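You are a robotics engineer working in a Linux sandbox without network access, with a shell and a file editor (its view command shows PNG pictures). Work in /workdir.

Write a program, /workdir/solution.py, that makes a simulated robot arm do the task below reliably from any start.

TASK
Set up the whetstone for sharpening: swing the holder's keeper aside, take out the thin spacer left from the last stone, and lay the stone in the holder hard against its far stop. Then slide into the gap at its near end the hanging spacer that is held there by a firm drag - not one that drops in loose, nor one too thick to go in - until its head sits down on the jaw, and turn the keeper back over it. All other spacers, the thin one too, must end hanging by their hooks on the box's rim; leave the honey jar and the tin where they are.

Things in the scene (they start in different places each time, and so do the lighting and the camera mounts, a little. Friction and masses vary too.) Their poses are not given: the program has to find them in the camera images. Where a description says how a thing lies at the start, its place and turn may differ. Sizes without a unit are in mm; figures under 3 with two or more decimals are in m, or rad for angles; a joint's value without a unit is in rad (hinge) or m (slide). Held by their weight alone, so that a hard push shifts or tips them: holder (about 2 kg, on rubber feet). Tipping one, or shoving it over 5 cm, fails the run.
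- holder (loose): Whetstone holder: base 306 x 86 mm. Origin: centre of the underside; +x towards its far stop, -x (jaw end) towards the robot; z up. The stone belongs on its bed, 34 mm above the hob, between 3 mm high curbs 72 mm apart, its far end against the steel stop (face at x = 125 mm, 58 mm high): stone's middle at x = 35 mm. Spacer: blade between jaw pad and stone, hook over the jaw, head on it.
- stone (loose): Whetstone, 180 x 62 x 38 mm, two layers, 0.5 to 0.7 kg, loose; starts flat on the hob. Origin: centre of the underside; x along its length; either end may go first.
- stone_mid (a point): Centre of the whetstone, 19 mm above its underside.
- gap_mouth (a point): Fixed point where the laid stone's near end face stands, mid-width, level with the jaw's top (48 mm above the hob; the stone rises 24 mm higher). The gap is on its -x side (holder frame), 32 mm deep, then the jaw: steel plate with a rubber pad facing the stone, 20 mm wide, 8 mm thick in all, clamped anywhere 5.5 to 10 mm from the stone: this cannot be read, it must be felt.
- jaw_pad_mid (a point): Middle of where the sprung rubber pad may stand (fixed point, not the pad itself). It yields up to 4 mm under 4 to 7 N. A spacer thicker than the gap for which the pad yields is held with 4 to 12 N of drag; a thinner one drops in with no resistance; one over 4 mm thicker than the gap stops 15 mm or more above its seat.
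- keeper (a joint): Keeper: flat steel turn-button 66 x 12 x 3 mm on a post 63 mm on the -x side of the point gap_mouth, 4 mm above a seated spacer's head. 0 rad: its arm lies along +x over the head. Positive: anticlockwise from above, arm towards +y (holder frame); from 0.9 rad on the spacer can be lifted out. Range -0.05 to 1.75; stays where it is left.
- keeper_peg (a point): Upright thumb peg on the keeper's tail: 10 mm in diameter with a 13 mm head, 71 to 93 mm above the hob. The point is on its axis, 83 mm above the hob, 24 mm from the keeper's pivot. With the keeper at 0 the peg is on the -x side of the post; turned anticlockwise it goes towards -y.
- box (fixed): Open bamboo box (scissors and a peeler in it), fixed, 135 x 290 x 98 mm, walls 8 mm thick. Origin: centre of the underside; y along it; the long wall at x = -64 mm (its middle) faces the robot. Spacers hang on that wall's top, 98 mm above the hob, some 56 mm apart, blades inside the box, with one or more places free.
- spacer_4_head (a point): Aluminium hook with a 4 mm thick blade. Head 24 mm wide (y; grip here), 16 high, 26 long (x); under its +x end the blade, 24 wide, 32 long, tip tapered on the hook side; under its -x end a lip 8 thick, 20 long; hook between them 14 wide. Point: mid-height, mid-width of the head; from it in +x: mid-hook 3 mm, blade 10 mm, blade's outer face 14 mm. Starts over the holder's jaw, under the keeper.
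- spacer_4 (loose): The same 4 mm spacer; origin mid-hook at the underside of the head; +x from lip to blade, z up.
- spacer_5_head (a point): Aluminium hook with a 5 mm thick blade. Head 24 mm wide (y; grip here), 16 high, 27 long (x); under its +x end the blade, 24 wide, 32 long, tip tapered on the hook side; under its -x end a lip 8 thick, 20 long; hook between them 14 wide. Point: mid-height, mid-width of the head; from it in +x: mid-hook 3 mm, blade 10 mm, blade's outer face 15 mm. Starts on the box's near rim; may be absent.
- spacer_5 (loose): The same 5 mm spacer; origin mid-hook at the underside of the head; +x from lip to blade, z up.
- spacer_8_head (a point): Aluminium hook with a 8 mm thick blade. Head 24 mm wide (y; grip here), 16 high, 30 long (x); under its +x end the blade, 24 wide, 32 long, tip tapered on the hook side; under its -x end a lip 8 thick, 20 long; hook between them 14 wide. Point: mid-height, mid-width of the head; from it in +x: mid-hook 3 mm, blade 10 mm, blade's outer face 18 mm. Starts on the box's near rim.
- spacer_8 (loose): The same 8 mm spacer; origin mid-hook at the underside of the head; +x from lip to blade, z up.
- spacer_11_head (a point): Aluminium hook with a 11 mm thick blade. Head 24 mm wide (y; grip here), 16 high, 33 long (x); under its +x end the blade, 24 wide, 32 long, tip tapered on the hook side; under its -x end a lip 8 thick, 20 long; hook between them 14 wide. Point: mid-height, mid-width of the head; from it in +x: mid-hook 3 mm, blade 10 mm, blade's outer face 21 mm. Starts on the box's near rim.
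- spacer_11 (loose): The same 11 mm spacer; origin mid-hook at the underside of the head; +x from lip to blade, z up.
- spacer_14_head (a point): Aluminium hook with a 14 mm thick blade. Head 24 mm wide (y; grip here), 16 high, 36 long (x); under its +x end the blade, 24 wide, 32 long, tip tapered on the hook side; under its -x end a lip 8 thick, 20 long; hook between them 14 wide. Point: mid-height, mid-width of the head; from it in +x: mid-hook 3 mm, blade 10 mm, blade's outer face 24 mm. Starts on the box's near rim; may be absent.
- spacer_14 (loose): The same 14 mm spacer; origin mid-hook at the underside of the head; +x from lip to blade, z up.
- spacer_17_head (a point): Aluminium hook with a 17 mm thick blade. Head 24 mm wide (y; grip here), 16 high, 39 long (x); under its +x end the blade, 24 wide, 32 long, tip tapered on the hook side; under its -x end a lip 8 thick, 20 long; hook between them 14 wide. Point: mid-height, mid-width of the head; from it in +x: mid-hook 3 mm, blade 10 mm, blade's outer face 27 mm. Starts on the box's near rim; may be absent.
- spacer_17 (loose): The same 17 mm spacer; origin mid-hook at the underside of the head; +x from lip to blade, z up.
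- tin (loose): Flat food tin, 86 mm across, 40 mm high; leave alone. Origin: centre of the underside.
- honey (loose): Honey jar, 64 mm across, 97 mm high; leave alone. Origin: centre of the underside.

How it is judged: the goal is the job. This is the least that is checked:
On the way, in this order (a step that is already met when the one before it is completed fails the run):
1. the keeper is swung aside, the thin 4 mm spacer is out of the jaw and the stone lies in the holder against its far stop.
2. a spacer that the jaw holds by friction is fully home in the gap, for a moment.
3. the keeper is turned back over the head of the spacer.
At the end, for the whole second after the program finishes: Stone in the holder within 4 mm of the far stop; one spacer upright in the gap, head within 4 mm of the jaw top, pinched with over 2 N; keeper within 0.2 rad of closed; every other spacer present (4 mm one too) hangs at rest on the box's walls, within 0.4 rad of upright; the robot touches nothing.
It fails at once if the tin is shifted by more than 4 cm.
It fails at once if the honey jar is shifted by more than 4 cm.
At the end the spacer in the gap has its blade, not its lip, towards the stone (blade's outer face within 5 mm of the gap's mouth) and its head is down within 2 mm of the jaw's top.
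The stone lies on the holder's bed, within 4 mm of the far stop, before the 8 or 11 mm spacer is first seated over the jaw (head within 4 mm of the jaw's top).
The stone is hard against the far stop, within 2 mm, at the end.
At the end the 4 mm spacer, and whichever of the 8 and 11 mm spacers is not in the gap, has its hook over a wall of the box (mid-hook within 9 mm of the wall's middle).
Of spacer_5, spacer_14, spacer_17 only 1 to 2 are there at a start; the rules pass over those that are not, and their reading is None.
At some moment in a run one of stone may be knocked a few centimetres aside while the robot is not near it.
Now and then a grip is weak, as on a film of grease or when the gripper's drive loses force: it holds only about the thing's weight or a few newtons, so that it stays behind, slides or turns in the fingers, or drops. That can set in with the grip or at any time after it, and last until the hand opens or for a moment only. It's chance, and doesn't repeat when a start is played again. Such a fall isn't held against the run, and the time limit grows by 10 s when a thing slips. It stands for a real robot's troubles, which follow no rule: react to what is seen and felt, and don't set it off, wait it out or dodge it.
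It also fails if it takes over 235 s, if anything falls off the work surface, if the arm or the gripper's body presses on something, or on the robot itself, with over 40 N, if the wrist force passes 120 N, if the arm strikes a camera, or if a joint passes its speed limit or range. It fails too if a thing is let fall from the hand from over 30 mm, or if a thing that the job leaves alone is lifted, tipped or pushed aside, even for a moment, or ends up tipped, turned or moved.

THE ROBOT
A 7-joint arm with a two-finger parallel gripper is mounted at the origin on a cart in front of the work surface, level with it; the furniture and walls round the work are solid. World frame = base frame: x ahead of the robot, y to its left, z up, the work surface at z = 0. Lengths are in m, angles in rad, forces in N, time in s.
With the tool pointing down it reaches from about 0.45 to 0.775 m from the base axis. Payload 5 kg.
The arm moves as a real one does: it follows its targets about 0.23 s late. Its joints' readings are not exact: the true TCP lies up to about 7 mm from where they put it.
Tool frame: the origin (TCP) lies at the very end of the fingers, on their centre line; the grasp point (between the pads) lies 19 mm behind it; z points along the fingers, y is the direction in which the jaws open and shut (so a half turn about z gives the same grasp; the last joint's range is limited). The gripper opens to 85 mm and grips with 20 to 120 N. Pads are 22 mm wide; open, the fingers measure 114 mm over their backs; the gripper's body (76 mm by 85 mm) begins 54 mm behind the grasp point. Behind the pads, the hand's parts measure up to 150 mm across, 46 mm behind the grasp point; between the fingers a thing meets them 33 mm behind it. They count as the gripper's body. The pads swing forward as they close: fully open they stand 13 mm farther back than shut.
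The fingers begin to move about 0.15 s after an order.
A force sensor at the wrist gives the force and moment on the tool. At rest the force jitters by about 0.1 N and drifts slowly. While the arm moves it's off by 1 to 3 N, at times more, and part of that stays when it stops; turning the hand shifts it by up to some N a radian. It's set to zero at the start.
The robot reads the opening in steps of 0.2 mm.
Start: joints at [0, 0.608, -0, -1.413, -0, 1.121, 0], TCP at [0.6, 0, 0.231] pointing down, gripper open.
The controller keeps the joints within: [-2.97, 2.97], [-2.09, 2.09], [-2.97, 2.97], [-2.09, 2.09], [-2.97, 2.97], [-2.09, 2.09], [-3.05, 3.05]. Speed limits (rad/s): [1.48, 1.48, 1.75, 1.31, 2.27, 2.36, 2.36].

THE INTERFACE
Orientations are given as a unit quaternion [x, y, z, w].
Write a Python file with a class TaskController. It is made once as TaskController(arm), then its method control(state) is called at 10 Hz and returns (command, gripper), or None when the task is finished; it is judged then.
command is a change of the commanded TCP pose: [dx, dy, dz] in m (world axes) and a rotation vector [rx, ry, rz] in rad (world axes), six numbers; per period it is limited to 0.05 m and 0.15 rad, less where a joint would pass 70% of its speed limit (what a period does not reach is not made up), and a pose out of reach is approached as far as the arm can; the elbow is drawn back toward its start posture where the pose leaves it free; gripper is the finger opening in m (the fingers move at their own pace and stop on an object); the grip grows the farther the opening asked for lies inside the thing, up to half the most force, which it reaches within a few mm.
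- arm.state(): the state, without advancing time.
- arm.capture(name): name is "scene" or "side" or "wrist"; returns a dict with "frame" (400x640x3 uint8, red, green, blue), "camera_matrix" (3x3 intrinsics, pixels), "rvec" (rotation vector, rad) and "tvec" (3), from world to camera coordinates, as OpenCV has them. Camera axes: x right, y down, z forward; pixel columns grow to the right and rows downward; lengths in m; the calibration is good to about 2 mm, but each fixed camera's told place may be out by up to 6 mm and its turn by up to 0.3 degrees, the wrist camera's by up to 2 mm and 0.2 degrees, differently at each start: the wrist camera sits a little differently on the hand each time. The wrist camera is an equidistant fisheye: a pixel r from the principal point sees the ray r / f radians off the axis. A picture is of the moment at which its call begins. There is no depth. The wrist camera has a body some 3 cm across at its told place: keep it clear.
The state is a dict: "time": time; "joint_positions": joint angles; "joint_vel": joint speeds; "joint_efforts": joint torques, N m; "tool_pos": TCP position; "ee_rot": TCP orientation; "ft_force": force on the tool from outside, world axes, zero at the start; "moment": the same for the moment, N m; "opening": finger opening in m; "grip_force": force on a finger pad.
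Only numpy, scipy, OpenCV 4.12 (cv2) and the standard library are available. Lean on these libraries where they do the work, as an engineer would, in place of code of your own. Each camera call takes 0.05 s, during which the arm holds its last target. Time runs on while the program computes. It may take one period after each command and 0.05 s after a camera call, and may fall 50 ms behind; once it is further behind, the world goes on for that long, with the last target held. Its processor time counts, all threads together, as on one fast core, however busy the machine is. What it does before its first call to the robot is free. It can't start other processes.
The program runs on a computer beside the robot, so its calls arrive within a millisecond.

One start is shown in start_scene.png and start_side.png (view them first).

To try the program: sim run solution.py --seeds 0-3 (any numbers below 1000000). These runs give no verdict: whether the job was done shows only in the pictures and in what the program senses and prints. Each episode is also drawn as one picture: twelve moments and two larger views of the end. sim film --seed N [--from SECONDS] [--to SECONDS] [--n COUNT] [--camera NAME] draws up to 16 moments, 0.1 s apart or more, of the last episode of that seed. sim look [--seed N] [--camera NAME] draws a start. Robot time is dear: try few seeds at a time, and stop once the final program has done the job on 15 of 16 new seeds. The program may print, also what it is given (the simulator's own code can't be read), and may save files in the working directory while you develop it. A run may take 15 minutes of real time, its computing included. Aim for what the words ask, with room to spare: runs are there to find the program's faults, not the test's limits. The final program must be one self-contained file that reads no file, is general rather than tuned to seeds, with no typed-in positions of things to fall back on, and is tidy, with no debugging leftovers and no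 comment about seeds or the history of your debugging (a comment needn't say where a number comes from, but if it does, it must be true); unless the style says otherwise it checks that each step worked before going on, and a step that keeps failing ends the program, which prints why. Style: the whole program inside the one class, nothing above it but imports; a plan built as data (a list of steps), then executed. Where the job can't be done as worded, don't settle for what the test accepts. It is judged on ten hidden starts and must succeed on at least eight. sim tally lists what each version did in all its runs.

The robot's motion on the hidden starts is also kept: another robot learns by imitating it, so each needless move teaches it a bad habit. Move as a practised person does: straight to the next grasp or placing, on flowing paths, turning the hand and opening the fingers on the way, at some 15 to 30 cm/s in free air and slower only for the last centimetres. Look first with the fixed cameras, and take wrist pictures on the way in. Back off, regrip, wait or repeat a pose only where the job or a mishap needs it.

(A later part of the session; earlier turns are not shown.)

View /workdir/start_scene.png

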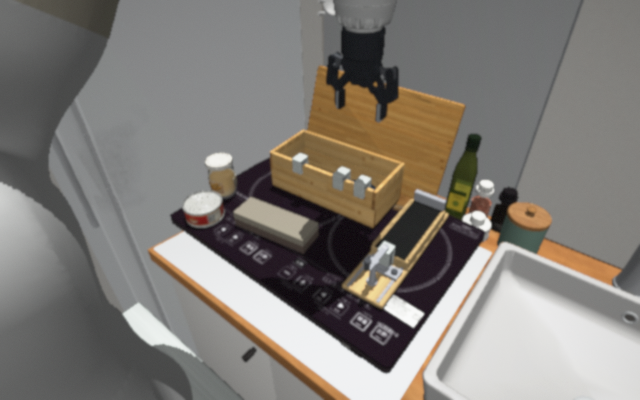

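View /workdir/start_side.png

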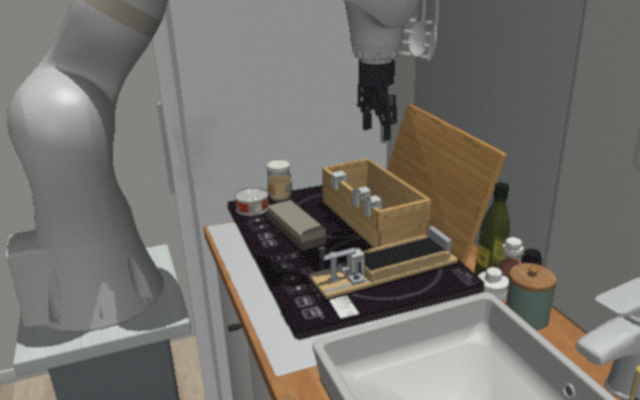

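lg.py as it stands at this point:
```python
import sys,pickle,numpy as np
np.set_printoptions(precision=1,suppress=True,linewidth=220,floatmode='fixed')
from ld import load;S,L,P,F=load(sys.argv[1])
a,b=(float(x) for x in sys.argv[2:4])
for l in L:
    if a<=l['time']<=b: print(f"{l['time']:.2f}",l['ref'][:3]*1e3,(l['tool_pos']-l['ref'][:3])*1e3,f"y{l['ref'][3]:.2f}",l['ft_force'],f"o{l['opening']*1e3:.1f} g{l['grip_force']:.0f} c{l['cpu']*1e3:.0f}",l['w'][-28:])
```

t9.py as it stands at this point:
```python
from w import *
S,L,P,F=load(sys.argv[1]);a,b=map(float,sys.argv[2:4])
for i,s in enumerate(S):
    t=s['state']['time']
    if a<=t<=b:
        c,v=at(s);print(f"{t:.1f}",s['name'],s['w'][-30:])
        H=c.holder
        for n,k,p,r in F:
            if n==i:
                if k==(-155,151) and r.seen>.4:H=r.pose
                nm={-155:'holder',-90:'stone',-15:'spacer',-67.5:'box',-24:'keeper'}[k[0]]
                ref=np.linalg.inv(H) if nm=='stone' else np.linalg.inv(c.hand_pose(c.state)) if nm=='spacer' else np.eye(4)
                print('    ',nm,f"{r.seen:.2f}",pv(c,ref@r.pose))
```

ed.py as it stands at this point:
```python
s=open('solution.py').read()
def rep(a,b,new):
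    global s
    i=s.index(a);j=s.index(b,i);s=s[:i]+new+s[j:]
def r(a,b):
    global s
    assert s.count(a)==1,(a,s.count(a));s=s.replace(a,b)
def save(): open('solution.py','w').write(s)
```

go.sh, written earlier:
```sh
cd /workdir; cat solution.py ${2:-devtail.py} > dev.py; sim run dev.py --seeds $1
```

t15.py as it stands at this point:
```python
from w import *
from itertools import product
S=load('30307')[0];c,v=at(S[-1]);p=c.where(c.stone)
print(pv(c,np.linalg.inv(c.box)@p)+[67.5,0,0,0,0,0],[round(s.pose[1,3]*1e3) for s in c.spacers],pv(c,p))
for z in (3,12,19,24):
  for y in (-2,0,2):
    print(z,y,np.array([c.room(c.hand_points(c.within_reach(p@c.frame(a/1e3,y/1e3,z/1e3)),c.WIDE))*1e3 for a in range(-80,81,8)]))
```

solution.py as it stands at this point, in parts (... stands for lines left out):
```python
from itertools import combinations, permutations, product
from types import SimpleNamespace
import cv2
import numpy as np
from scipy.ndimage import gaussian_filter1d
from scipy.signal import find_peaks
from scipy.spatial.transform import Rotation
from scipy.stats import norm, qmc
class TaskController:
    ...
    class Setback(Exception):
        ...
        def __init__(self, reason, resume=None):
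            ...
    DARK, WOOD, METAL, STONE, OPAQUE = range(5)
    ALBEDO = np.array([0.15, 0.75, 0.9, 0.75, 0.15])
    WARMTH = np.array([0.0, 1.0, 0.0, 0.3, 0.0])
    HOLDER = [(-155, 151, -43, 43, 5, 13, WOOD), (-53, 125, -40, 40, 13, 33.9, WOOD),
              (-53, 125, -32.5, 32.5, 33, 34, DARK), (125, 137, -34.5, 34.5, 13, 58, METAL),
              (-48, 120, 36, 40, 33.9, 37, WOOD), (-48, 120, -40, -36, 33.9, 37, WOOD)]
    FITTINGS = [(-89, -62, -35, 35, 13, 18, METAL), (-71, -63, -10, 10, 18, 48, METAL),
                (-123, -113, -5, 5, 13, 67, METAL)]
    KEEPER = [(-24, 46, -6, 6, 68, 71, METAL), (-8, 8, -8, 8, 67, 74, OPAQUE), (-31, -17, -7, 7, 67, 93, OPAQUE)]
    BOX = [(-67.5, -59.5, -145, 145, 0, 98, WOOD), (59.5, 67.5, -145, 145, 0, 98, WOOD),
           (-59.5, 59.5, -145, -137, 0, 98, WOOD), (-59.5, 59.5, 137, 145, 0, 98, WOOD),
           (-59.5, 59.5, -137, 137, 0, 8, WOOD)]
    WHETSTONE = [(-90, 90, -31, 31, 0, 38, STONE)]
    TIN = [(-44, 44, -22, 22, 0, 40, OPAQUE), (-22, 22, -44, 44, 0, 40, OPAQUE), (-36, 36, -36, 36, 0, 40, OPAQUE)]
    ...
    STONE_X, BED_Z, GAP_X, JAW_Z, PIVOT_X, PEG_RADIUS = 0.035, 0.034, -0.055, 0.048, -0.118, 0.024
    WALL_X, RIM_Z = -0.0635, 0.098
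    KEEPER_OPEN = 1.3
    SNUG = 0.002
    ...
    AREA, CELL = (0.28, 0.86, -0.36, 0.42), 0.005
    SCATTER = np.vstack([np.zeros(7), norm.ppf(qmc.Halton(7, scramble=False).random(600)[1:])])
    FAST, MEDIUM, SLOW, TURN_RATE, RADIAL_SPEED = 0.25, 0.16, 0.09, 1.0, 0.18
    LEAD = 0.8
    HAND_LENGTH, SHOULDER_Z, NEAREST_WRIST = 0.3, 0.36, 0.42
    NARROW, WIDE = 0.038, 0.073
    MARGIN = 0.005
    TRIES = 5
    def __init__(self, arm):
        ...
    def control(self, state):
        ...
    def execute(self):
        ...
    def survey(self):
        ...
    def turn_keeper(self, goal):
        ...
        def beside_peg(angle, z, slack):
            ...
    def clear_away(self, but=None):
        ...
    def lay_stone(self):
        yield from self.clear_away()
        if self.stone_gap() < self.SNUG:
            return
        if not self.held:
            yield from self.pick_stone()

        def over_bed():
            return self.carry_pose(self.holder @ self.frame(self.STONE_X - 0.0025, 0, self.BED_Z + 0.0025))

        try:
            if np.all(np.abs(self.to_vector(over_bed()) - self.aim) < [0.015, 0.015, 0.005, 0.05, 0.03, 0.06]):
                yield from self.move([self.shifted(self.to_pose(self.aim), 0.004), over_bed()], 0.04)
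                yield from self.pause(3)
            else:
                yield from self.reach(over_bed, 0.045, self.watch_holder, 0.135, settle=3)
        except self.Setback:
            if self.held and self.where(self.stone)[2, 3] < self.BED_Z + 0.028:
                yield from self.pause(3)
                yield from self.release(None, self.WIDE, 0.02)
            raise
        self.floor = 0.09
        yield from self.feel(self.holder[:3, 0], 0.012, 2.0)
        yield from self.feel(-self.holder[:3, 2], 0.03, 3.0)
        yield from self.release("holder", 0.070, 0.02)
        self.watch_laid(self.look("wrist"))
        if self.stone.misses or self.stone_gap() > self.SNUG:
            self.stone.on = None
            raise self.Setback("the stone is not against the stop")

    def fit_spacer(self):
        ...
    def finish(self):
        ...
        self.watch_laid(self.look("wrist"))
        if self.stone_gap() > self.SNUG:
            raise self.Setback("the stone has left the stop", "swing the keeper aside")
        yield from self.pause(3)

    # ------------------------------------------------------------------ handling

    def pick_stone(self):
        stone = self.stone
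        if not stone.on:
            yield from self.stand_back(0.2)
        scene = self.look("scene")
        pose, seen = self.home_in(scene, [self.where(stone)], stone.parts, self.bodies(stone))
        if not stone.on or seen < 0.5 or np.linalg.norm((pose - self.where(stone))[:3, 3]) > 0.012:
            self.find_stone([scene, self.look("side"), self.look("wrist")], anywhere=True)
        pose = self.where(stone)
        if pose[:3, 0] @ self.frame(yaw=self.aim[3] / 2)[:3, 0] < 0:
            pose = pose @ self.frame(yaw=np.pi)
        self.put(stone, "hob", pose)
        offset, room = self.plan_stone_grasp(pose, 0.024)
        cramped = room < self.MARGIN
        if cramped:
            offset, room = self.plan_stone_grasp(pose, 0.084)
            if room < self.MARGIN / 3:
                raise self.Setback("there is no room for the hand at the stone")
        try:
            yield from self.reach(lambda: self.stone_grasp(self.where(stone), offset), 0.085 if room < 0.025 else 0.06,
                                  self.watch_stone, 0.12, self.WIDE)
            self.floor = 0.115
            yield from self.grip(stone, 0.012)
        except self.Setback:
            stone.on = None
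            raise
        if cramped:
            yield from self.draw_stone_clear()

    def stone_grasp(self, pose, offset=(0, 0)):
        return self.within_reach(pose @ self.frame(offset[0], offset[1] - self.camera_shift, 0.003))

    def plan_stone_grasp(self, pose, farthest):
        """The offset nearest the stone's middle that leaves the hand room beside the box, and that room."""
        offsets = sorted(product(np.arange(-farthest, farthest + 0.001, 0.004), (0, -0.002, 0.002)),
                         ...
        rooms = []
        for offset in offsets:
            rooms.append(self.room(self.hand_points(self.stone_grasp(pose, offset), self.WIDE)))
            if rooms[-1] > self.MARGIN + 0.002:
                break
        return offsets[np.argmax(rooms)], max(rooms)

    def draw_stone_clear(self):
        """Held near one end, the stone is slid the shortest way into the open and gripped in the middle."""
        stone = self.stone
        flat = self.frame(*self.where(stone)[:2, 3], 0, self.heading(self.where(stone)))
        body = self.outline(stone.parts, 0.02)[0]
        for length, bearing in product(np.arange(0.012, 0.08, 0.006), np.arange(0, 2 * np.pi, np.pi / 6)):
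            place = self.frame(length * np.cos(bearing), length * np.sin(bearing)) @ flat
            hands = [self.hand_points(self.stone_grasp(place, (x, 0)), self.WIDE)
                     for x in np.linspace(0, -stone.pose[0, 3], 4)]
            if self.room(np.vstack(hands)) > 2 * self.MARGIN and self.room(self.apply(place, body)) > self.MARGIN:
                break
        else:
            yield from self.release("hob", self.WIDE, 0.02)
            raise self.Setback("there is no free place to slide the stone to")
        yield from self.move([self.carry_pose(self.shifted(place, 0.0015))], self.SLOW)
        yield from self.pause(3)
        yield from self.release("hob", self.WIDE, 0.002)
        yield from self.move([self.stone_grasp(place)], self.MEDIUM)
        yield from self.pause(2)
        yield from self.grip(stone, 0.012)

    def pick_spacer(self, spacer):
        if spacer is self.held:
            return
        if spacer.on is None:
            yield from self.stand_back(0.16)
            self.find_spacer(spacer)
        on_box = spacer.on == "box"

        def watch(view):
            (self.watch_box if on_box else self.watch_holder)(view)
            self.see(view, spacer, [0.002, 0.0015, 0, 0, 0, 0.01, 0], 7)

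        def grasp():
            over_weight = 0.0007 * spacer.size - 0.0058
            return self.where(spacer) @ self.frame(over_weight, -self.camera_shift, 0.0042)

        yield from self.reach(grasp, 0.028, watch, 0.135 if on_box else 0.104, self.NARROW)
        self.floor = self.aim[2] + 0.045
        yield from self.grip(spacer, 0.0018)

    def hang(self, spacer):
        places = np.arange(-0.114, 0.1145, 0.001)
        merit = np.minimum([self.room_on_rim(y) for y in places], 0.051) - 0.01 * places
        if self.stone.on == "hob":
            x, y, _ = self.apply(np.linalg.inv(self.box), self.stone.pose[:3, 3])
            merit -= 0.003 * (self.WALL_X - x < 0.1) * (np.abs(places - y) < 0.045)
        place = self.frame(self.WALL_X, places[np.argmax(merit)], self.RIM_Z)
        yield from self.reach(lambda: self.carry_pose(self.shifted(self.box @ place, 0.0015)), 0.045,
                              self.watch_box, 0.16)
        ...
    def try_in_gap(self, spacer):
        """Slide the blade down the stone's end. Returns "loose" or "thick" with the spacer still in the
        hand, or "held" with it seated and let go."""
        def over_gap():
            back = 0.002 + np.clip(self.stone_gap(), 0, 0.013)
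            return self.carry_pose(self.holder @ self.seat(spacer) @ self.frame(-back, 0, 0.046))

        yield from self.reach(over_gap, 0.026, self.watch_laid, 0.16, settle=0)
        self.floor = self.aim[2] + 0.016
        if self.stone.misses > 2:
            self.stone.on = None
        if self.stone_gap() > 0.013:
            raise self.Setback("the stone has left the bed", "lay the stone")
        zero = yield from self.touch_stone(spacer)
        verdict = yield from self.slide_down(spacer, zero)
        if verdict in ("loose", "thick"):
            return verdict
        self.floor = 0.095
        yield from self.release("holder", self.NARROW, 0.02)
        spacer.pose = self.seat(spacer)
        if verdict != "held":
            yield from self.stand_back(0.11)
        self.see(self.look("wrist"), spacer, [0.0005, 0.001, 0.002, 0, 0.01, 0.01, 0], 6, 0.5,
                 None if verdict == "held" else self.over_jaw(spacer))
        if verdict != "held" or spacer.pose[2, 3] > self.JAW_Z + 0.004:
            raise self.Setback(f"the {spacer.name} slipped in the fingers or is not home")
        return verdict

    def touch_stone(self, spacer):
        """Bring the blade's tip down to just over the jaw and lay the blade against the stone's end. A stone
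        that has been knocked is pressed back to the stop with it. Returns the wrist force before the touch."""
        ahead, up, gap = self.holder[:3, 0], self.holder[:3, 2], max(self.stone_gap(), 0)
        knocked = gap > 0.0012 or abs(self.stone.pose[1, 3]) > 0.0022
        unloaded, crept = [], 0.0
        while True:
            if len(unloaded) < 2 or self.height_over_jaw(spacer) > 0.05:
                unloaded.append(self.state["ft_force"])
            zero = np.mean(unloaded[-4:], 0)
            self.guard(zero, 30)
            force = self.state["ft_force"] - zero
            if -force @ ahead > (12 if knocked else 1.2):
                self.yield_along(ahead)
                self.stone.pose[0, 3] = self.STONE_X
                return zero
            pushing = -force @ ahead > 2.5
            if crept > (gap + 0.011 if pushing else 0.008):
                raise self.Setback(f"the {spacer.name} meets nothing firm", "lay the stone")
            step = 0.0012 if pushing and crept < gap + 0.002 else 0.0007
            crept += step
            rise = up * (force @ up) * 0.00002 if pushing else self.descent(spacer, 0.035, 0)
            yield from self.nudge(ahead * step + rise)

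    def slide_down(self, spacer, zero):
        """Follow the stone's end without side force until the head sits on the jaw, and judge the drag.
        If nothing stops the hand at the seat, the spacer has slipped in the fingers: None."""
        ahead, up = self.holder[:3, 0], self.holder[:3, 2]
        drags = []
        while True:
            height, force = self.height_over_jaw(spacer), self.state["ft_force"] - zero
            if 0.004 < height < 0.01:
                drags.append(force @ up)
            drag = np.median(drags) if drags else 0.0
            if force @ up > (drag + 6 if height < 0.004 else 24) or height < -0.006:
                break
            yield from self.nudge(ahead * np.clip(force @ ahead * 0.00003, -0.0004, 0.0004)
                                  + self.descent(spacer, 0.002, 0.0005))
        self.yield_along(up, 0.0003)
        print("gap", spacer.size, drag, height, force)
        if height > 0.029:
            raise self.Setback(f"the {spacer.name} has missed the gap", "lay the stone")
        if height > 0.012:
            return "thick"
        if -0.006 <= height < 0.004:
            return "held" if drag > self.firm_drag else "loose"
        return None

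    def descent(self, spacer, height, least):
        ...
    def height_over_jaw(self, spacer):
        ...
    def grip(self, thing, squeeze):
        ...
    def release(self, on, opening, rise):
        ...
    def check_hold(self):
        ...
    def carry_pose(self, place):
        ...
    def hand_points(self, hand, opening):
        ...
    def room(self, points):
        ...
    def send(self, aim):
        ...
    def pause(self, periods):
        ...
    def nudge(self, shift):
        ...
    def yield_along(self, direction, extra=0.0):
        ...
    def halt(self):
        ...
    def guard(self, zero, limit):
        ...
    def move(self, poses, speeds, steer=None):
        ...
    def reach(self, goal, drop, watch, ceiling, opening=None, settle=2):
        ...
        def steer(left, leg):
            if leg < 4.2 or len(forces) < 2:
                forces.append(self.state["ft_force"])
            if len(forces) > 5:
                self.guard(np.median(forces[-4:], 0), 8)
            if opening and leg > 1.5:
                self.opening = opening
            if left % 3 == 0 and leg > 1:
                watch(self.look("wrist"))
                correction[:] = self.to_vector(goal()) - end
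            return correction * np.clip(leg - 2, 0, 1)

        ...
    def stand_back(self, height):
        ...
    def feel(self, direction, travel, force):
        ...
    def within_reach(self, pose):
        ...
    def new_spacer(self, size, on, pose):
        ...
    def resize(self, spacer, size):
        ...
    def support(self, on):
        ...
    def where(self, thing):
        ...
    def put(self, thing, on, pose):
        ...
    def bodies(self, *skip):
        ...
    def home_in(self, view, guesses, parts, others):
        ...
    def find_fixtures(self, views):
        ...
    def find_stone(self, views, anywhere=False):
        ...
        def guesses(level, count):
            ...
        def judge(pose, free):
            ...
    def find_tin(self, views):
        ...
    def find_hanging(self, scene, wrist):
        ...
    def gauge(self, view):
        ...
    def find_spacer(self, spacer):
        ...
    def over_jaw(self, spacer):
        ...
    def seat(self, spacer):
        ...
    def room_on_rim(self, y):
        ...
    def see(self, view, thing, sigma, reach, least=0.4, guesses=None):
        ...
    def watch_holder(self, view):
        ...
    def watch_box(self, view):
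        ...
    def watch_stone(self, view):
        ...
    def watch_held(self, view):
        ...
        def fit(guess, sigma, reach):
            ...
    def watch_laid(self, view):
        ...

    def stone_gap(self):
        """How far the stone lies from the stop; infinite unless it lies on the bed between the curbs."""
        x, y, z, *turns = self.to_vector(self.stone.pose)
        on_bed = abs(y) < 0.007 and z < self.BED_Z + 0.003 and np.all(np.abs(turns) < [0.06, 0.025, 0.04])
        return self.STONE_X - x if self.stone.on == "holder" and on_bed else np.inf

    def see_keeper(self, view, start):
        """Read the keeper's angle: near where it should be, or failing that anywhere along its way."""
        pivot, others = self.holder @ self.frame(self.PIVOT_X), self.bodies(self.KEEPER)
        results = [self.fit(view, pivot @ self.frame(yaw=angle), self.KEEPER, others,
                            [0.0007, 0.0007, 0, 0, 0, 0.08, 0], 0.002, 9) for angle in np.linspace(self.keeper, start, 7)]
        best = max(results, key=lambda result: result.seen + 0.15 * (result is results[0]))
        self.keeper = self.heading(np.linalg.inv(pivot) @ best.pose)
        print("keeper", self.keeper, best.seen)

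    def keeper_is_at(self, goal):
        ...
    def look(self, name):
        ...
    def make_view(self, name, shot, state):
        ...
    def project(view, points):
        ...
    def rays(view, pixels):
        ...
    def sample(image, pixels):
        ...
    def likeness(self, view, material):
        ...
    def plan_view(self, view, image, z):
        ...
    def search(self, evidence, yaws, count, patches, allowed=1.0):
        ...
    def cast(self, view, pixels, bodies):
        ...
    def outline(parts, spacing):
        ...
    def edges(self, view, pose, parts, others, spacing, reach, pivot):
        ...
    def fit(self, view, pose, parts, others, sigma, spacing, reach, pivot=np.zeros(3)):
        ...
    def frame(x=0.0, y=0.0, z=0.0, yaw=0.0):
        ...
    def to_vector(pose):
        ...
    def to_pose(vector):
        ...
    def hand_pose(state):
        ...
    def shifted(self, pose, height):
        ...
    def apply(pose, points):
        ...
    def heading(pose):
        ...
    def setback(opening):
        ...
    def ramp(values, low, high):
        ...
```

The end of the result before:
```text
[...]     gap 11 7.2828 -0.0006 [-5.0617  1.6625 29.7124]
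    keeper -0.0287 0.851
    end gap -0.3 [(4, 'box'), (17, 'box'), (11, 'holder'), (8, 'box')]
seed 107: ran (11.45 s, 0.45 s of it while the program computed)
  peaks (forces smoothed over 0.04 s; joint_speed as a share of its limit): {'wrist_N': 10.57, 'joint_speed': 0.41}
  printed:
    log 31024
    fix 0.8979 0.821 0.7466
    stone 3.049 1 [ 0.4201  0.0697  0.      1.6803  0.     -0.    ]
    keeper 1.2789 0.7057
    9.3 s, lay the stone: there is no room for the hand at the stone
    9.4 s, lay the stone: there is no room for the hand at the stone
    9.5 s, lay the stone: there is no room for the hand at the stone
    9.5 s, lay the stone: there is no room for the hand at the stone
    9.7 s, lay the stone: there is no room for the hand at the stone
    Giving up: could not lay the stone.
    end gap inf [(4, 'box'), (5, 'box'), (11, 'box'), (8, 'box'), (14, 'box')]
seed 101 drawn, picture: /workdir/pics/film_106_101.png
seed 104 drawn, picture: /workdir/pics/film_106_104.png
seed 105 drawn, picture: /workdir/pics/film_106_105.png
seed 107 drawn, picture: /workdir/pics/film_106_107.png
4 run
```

```bash
cd /workdir && sed -i "s/load('30307')/load(sys.argv[1])/" t15.py && python3 t15.py 31024 | head -4; python3 lg.py 29965 29.5 31.2 | cut -c1-140; python3 lg.py 32309 24.5 27.2 | cut -c1-140; python3 t9.py 32309 22 25 | grep -A1 "holder" | grep stone;  sim film --seed 105 --from 24 --to 32 --n 8 --camera side
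```

View /workdir/pics/film_106_107.png

```text
[-64.8   6.6   1.5 -89.9  -0.    0. ] [-8, -110, -60, 59, 109] [420.1  69.7   0.  -83.7  -0.    0. ]
3 -2 [0. 0. 0. 0. 0. 0. 0. 0. 0. 0. 0. 0. 0. 0. 0. 0. 0. 0. 0. 0. 0.]
3 0 [0. 0. 0. 0. 0. 0. 0. 0. 0. 0. 0. 0. 0. 0. 0. 0. 0. 0. 0. 0. 0.]
3 2 [0. 0. 0. 0. 0. 0. 0. 0. 0. 0. 0. 0. 0. 0. 0. 0. 0. 0. 0. 0. 0.]
29.51 [ 464.2 -170.4  106.1] [ 3.2  9.2 34.4] y-0.10 [-0.6 -0.8 -0.3] o22.9 g35 c0 spacer/try_in_gap/reach/move
29.61 [ 464.1 -170.1   97.9] [ 1.8  3.8 31.9] y-0.10 [ 0.6 -0.4 -0.9] o22.9 g35 c123 spacer/try_in_gap/reach/move
29.76 [ 464.8 -170.1   94.9] [-0.2  0.3 20.8] y-0.10 [ 0.1 -0.7 -1.1] o22.9 g35 c1 try_in_gap/touch_stone/nudge
29.86 [ 465.5 -170.2   91.9] [-1.1 -0.1 16.3] y-0.10 [-0.1 -0.4 -1.1] o22.9 g35 c0 try_in_gap/touch_stone/nudge
29.96 [ 466.2 -170.3   89.4] [-1.7 -0.1 12.5] y-0.10 [-0.5 -0.2 -1.2] o22.9 g35 c0 try_in_gap/touch_stone/nudge
30.06 [ 466.9 -170.3   88.1] [-2.1  0.1  8.8] y-0.10 [ 0.1 -0.2 -0.7] o22.9 g35 c0 try_in_gap/touch_stone/nudge
30.16 [ 467.6 -170.4   87.5] [-2.3  0.2  6.0] y-0.10 [-0.0 -0.0 -1.1] o22.9 g35 c0 try_in_gap/touch_stone/nudge
30.26 [ 468.3 -170.5   87.2] [-2.3  0.2  3.8] y-0.10 [-0.4  0.2 -0.6] o22.9 g35 c0 try_in_gap/touch_stone/nudge
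30.36 [ 469.5 -170.6   87.3] [-3.1  0.3  1.9] y-0.10 [-4.1  0.4  1.7] o22.9 g36 c0 try_in_gap/touch_stone/nudge
30.46 [ 470.7 -170.7   87.3] [-3.8  0.4  0.8] y-0.10 [-4.9  0.7  2.0] o22.9 g36 c1 try_in_gap/touch_stone/nudge
30.56 [ 471.8 -170.8   87.4] [-4.2  0.5  0.2] y-0.10 [-5.0  0.8  2.2] o22.9 g36 c0 try_in_gap/touch_stone/nudge
30.66 [ 473.0 -171.0   87.5] [-4.4  0.5 -0.1] y-0.10 [-5.1  0.8  2.2] o22.9 g36 c0 try_in_gap/touch_stone/nudge
30.76 [ 474.2 -171.1   87.5] [-4.5  0.5 -0.2] y-0.10 [-5.1  0.6  2.4] o22.9 g36 c0 try_in_gap/touch_stone/nudge
30.86 [ 474.9 -171.1   87.5] [-3.9  0.4 -0.2] y-0.10 [-3.4  0.5 -0.6] o22.9 g35 c0 try_in_gap/touch_stone/nudge
30.96 [ 474.9 -171.1  102.7] [ -2.7   0.3 -15.4] y-0.10 [-2.4  0.4 -2.3] o22.9 g35 c0 e/clear_away/hang/reach/move
31.06 [ 475.4 -169.4  118.5] [ -2.1  -1.5 -30.4] y-0.10 [-2.6  0.1 -2.9] o22.9 g35 c0 e/clear_away/hang/reach/move
31.16 [ 477.0 -162.7  136.2] [ -3.0  -8.2 -43.8] y-0.10 [-2.6  0.3 -3.2] o22.9 g35 c1 e/clear_away/hang/reach/move
24.51 [ 467.3 -173.8   98.4] [ 1.9  4.5 30.7] y0.00 [-0.0 -0.7 -0.9] o22.9 g36 c175 spacer/try_in_gap/reach/move
24.72 [ 468.0 -173.8   95.4] [-1.0 -0.9 17.9] y0.00 [-0.1 -0.4 -0.6] o22.9 g36 c0 try_in_gap/touch_stone/nudge
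24.82 [ 468.7 -173.8   92.4] [-1.7 -1.0 14.8] y0.00 [-0.5 -0.2 -1.0] o22.9 g36 c0 try_in_gap/touch_stone/nudge
24.92 [ 469.4 -173.8   89.9] [-2.1 -0.7 11.8] y0.00 [ 0.2 -0.2 -1.0] o22.9 g36 c0 try_in_gap/touch_stone/nudge
25.02 [ 470.1 -173.8   88.6] [-2.3 -0.3  8.5] y0.00 [-0.1  0.0 -0.7] o22.9 g36 c0 try_in_gap/touch_stone/nudge
25.12 [ 470.8 -173.8   88.0] [-2.4 -0.1  5.8] y0.00 [ 0.2 -0.1 -0.6] o22.9 g36 c0 try_in_gap/touch_stone/nudge
25.22 [ 471.5 -173.8   87.7] [-2.4 -0.1  3.7] y0.00 [-0.3 -0.4 -0.7] o22.9 g36 c0 try_in_gap/touch_stone/nudge
25.32 [ 472.7 -173.8   87.7] [-3.2  0.0  1.9] y0.00 [-5.4 -0.4  2.6] o22.9 g36 c1 try_in_gap/touch_stone/nudge
25.42 [ 473.9 -173.8   87.8] [-4.0  0.0  0.7] y0.00 [-7.4  0.0  4.1] o22.9 g36 c0 try_in_gap/touch_stone/nudge
25.52 [ 475.1 -173.8   88.0] [-4.4  0.0  0.1] y0.00 [-7.7 -0.1  4.6] o22.9 g36 c0 try_in_gap/touch_stone/nudge
25.62 [ 475.8 -173.8   88.1] [-4.1  0.0 -0.2] y0.00 [-7.7 -0.2  4.3] o22.9 g36 c0 try_in_gap/touch_stone/nudge
25.72 [ 476.5 -173.8   88.1] [-3.7  0.0 -0.4] y0.00 [-7.0 -0.2  3.8] o22.9 g36 c0 try_in_gap/touch_stone/nudge
25.82 [ 477.2 -173.8   88.1] [-3.2  0.0 -0.3] y0.00 [-4.0 -0.3 -0.9] o22.9 g36 c0 try_in_gap/touch_stone/nudge
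25.92 [ 477.9 -173.8   88.1] [-2.9  0.1 -0.2] y0.00 [-2.8 -0.2 -2.8] o22.9 g36 c1 try_in_gap/touch_stone/nudge
26.02 [ 477.9 -173.8  103.8] [ -2.1   0.1 -15.9] y0.00 [-2.7 -0.2 -2.5] o22.9 g36 c1 e/clear_away/hang/reach/move
26.12 [ 478.9 -170.5  119.7] [ -2.7  -3.1 -31.0] y0.00 [-5.8  1.1 -4.2] o22.9 g36 c0 e/clear_away/hang/reach/move
26.22 [ 481.8 -160.4  136.2] [ -5.2 -12.9 -43.2] y0.00 [-6.4 -0.1 -4.8] o22.9 g36 c18 e/clear_away/hang/reach/move
26.37 [ 484.8 -150.3  152.8] [ -7.3 -21.6 -47.8] y0.00 [-6.8 -1.8 -5.8] o22.9 g36 c0 e/clear_away/hang/reach/move
26.47 [ 489.9 -132.6  160.0] [-11.1 -35.9 -42.9] y0.00 [-6.3 -2.1 -4.1] o22.9 g36 c0 e/clear_away/hang/reach/move
26.57 [ 496.8 -108.9  160.0] [-15.6 -52.7 -28.9] y0.00 [-7.6 -2.8 -1.7] o22.9 g36 c77 e/clear_away/hang/reach/move
26.72 [503.6 -85.2 160.0] [-17.9 -61.5 -11.8] y0.00 [-8.5 -1.4 -1.0] o22.9 g36 c0 e/clear_away/hang/reach/move
26.82 [510.5 -61.5 160.0] [-20.6 -71.2  -5.0] y0.01 [-6.3 -1.5 -1.1] o22.9 g36 c0 e/clear_away/hang/reach/move
26.92 [517.4 -38.1 159.9] [-21.9 -76.1  -1.6] y0.01 [-7.0 -0.9 -1.2] o22.9 g35 c77 e/clear_away/hang/reach/move
27.07 [524.3 -14.4 159.9] [-20.4 -70.7  -0.4] y0.01 [-7.4  1.4 -0.4] o22.9 g35 c0 e/clear_away/hang/reach/move
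27.17 [531.1   9.2 159.9] [-21.4 -74.8  -0.2] y0.01 [-4.5  1.0 -2.3] o22.9 g35 c0 e/clear_away/hang/reach/move
     stone 0.63 [28.7  4.  33.4  0.2 -0.1 -0.2]
     stone 0.83 [28.7  4.9 33.4  0.1 -0.1  0.5]
     stone 0.82 [28.7  4.2 33.8  0.1  0.1  0.3]
     stone 0.73 [28.9  4.9 33.3  0.2  0.1  0.5]
     stone 0.83 [29.5  3.6 33.7  0.2 -0.1 -0.1]
     stone 0.86 [29.6  2.6 32.9  0.1 -0.  -0.6]
     stone 0.91 [29.6  3.3 33.   0.3  0.   0.1]
picture: /workdir/pics/part_7_105.png
```

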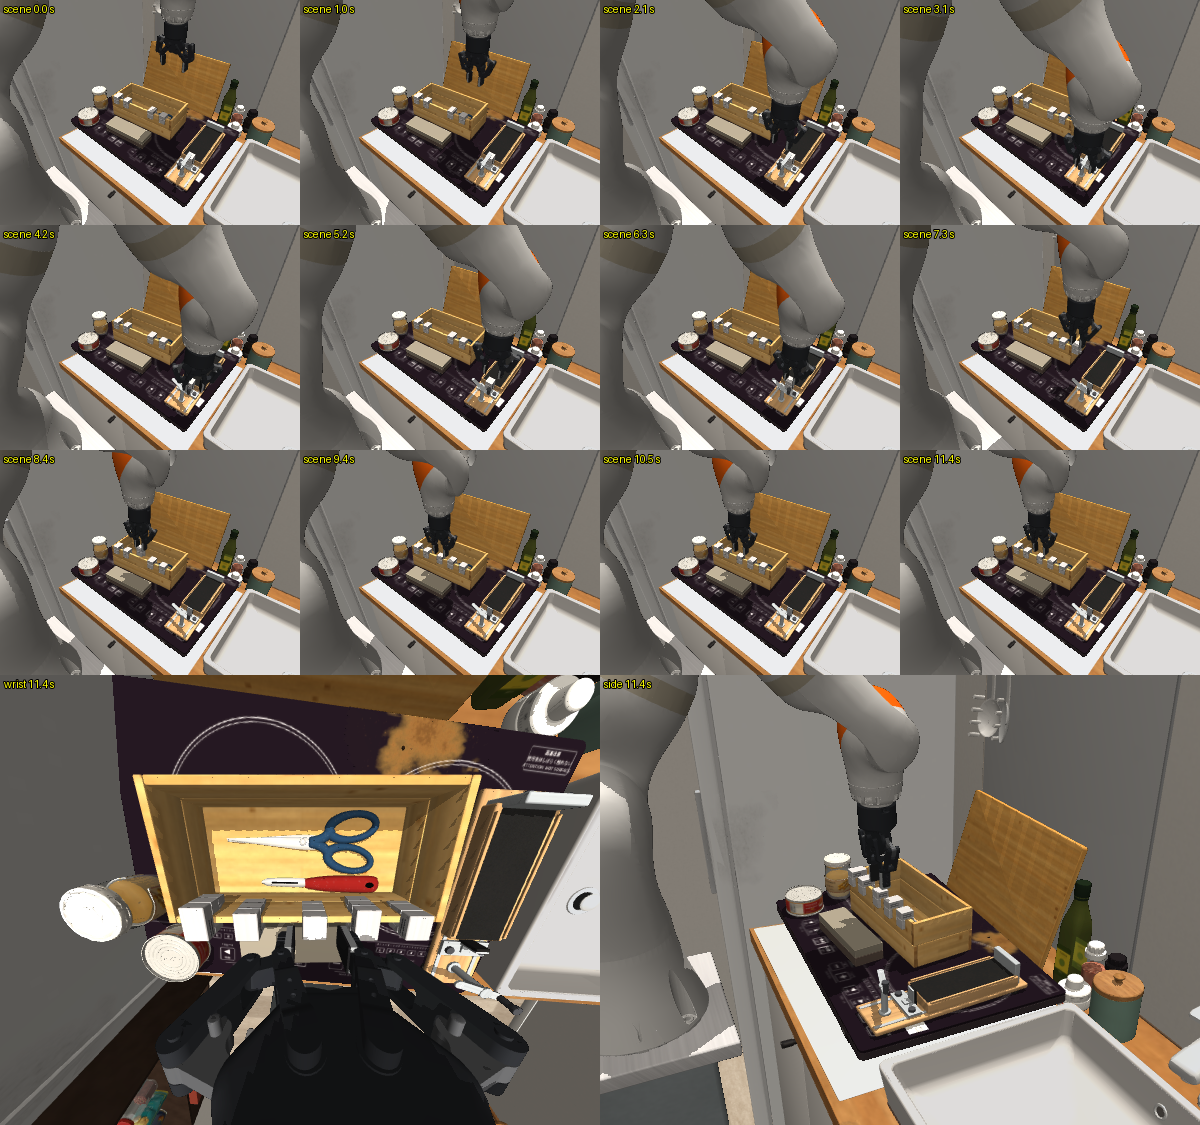

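```bash
cd /workdir && python3 - <<'E'
from ed import *
rep('    def touch_stone','    def slide_down','''    def touch_stone(self, spacer):
        """Bring the blade's tip down to just over the jaw and lay the blade lightly against the stone's end.
        Returns the wrist force from before the touch."""
        ahead, unloaded = self.holder[:3, 0], []
        for _ in range(12):
            if len(unloaded) < 2 or self.height_over_jaw(spacer) > 0.05:
                unloaded.append(self.state["ft_force"])
            zero = np.mean(unloaded[-4:], 0)
            self.guard(zero, 20)
            yield from self.nudge(ahead * 0.0007 + self.descent(spacer, 0.035, 0))
            if (zero - self.state["ft_force"]) @ ahead > 1.2:
                self.yield_along(ahead)
                return zero
        self.yield_along(ahead, -0.004)
        yield from self.pause(2)
        raise self.Setback(f"the {spacer.name} gives way in the fingers", "lay the stone")

''')
rep('''        def over_gap():
''','''        zero = yield from self.touch_stone''','''        gaps = []

        def watch(view):
            self.watch_laid(view)
            gaps.append(self.stone_gap())
            if len(gaps) > 2 and min(gaps[-3:]) > 0.005:
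                raise self.Setback("the stone has been knocked back", "lay the stone")

        yield from self.reach(lambda: self.carry_pose(self.holder @ self.seat(spacer) @ self.frame(-0.002, 0, 0.046)),
                              0.026, watch, 0.16, settle=0)
        self.floor = self.aim[2] + 0.016
        if self.stone.misses > 2:
            self.stone.on = None
        if not self.stone_is_home():
            raise self.Setback("the stone has left its place", "lay the stone")
''')
r('''        if self.stone_gap() < self.SNUG:
''','''        if self.stone_is_home():
''')
r('''    def see_keeper(''','''    def stone_is_home(self):
        """A stone that has been knocked sideways does not get the benefit of the doubt."""
        return self.stone_gap() < (self.SNUG if abs(self.stone.pose[1, 3]) < 0.0025 else 0.0003)

    def see_keeper(''')
rep('''    def pick_stone(self):''','''        try:
            yield from self.reach(lambda: self.stone_grasp''','''    def pick_stone(self):
        stone = self.stone
        for _ in range(3):
            yield from self.sight_stone()
            offset, room = self.plan_stone_grasp(stone.pose, 0.024)
            cramped = room < self.MARGIN
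            if cramped:
                offset, room = self.plan_stone_grasp(stone.pose, 0.084)
            if room > 0.7 * self.MARGIN:
                break
            yield from self.swing_stone_out()
        else:
            raise self.Setback("there is no room for the hand at the stone")
''')
r('''    def stone_grasp(self''','''    def sight_stone(self):
        """Make sure of where the stone lies, and call "ahead" the end that spares the wrist a long turn."""
        stone = self.stone
        if not stone.on:
            yield from self.stand_back(0.18)
        scene = self.look("scene")
        pose, seen = self.home_in(scene, [self.where(stone)], stone.parts, self.bodies(stone))
        if not stone.on or seen < 0.5 or np.linalg.norm((pose - self.where(stone))[:3, 3]) > 0.015:
            self.find_stone([scene, self.look("side"), self.look("wrist")], anywhere=True)
        pose = self.where(stone)
        if pose[:3, 0] @ self.frame(yaw=self.aim[3] / 2)[:3, 0] < 0:
            pose = pose @ self.frame(yaw=np.pi)
        self.put(stone, "hob", pose)

    def stone_grasp(self''')
r('''    def draw_stone_clear(self):''','''    def swing_stone_out(self):
        """Where the fingers fit beside the stone nowhere, swing one end of it out from the box: the shut
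        fingers push the end face at a slant, and friction takes it along."""
        stone, body = self.stone, self.outline(self.stone.parts, 0.02)[0]
        out = -np.sign(stone.pose[:3, 1] @ self.box[:3, 0])

        def fingers(pose, end, inwards, outwards):
            return self.within_reach(pose @ self.frame(end * (0.107 - inwards), out * outwards, 0.018, -out * np.pi / 2))

        def merit(option):
            end, inwards, outwards = option
            after = stone.pose @ self.frame(-end * inwards, out * outwards / 4, 0, end * out * outwards / 0.12)
            hands = [self.hand_points(fingers(stone.pose, end, *push), 0) for push in ((-0.006, 0), option[1:])]
            clear = min(self.room(np.vstack(hands)), self.room(self.apply(after, body)))
            grasp = self.hand_points(self.stone_grasp(after, (end * 0.07, 0)), self.WIDE)
            return self.room(grasp) if clear > self.MARGIN else clear - 1

        end, inwards, outwards = best = max(((end, *push) for end in (1, -1) for push in (
            (0.022, 0.032), (0.015, 0.026), (0.009, 0.018))), key=merit)
        print("swing", best, merit(best))
        if merit(best) < 0:
            raise self.Setback("the stone is hemmed in")
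        yield from self.reach(lambda: fingers(stone.pose, end, -0.006, 0), 0.06, self.watch_stone, 0.13, 0.0)
        start, zero = stone.pose, self.state["ft_force"]
        stone.on = None
        yield from self.move([fingers(start, end, 0.002, 0), fingers(start, end, inwards + 0.002, outwards)], 0.04,
                             lambda *_: self.guard(zero, 20))
        yield from self.pause(2)
        yield from self.move([self.shifted(fingers(start, end, inwards - 0.006, outwards), 0.01)], self.SLOW)
        self.opening = self.WIDE

    def draw_stone_clear(self):''')
r('if opening and leg > 1.5:','if opening is not None and leg > 1.5:')
save()
E
sh go.sh 107,104,101
```

```text
seed 107: ran (44.53 s, 2.27 s of it while the program computed)
  peaks (forces smoothed over 0.04 s; joint_speed as a share of its limit): {'wrist_N': 35.41, 'joint_speed': 0.51}
  printed:
    log 31024
    fix 0.8979 0.821 0.7466
    stone 3.049 1 [ 0.4201  0.0697  0.      1.6803  0.     -0.    ]
    keeper 1.2797 0.7264
    swing (-1, 0.022, 0.032) 0.0066
    stone 3.0287 32 [ 0.4141  0.0502 -0.      1.9076 -0.     -0.    ]
    22.8 s, lay the stone: the hand ran into something
    stone 3.0474 32 [ 0.5714 -0.1888  0.0457  0.059  -0.1506  0.0113]
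    gap 8 6.2126 -0.0003 [-2.4659  0.9251 19.4627]
    keeper -0.0076 0.9039
    end gap -0.0 [(4, 'box'), (5, 'box'), (11, 'box'), (8, 'holder'), (14, 'box')]
seed 104: ran (51.67 s, 0.27 s of it while the program computed)
  peaks (forces smoothed over 0.04 s; joint_speed as a share of its limit): {'wrist_N': 34.33, 'joint_speed': 0.4}
  printed:
    log 29965
    fix 0.744 0.7644 0.75
    stone 2.8127 1 [ 0.407   0.0748 -0.      1.5636  0.      0.    ]
    keeper 1.2216 0.6824
    gap 8 0.3184 0.0007 [-4.2689  1.7606 21.1011]
    30.9 s, fit a spacer: the stone has been knocked back
    gap 11 7.1339 0.0008 [-2.7631  0.7949 22.8885]
    keeper 0.0316 0.9384
    end gap -0.3 [(4, 'box'), (8, 'box'), (11, 'holder'), (5, 'box'), (14, 'box')]
seed 101: ran (57.79 s, 0.14 s of it while the program computed)
  peaks (forces smoothed over 0.04 s; joint_speed as a share of its limit): {'wrist_N': 32.31, 'joint_speed': 0.51}
  printed:
    log 31673
    fix 0.8228 0.8275 0.8058
    stone 2.9666 1 [ 0.4252  0.0821  0.      1.7753 -0.      0.    ]
    keeper 1.2364 0.7447
    slid 7.3417 0.6455 0.8588 [-0.0015  0.0004 -0.0017  0.0005  0.0496  0.    ]
    gap 8 0.1128 0.0002 [-3.5994  1.6634 20.5787]
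    33.1 s, fit a spacer: the stone has been knocked back
    gap 11 6.5567 -0.0007 [-3.1788  1.3237 23.1217]
    keeper 0.026 0.8929
    end gap -0.1 [(4, 'box'), (17, 'box'), (8, 'box'), (14, 'box'), (11, 'holder')]
seed 101 drawn, picture: /workdir/pics/film_109_101.png
seed 104 drawn, picture: /workdir/pics/film_109_104.png
seed 107 drawn, picture: /workdir/pics/film_109_107.png
3 run
```

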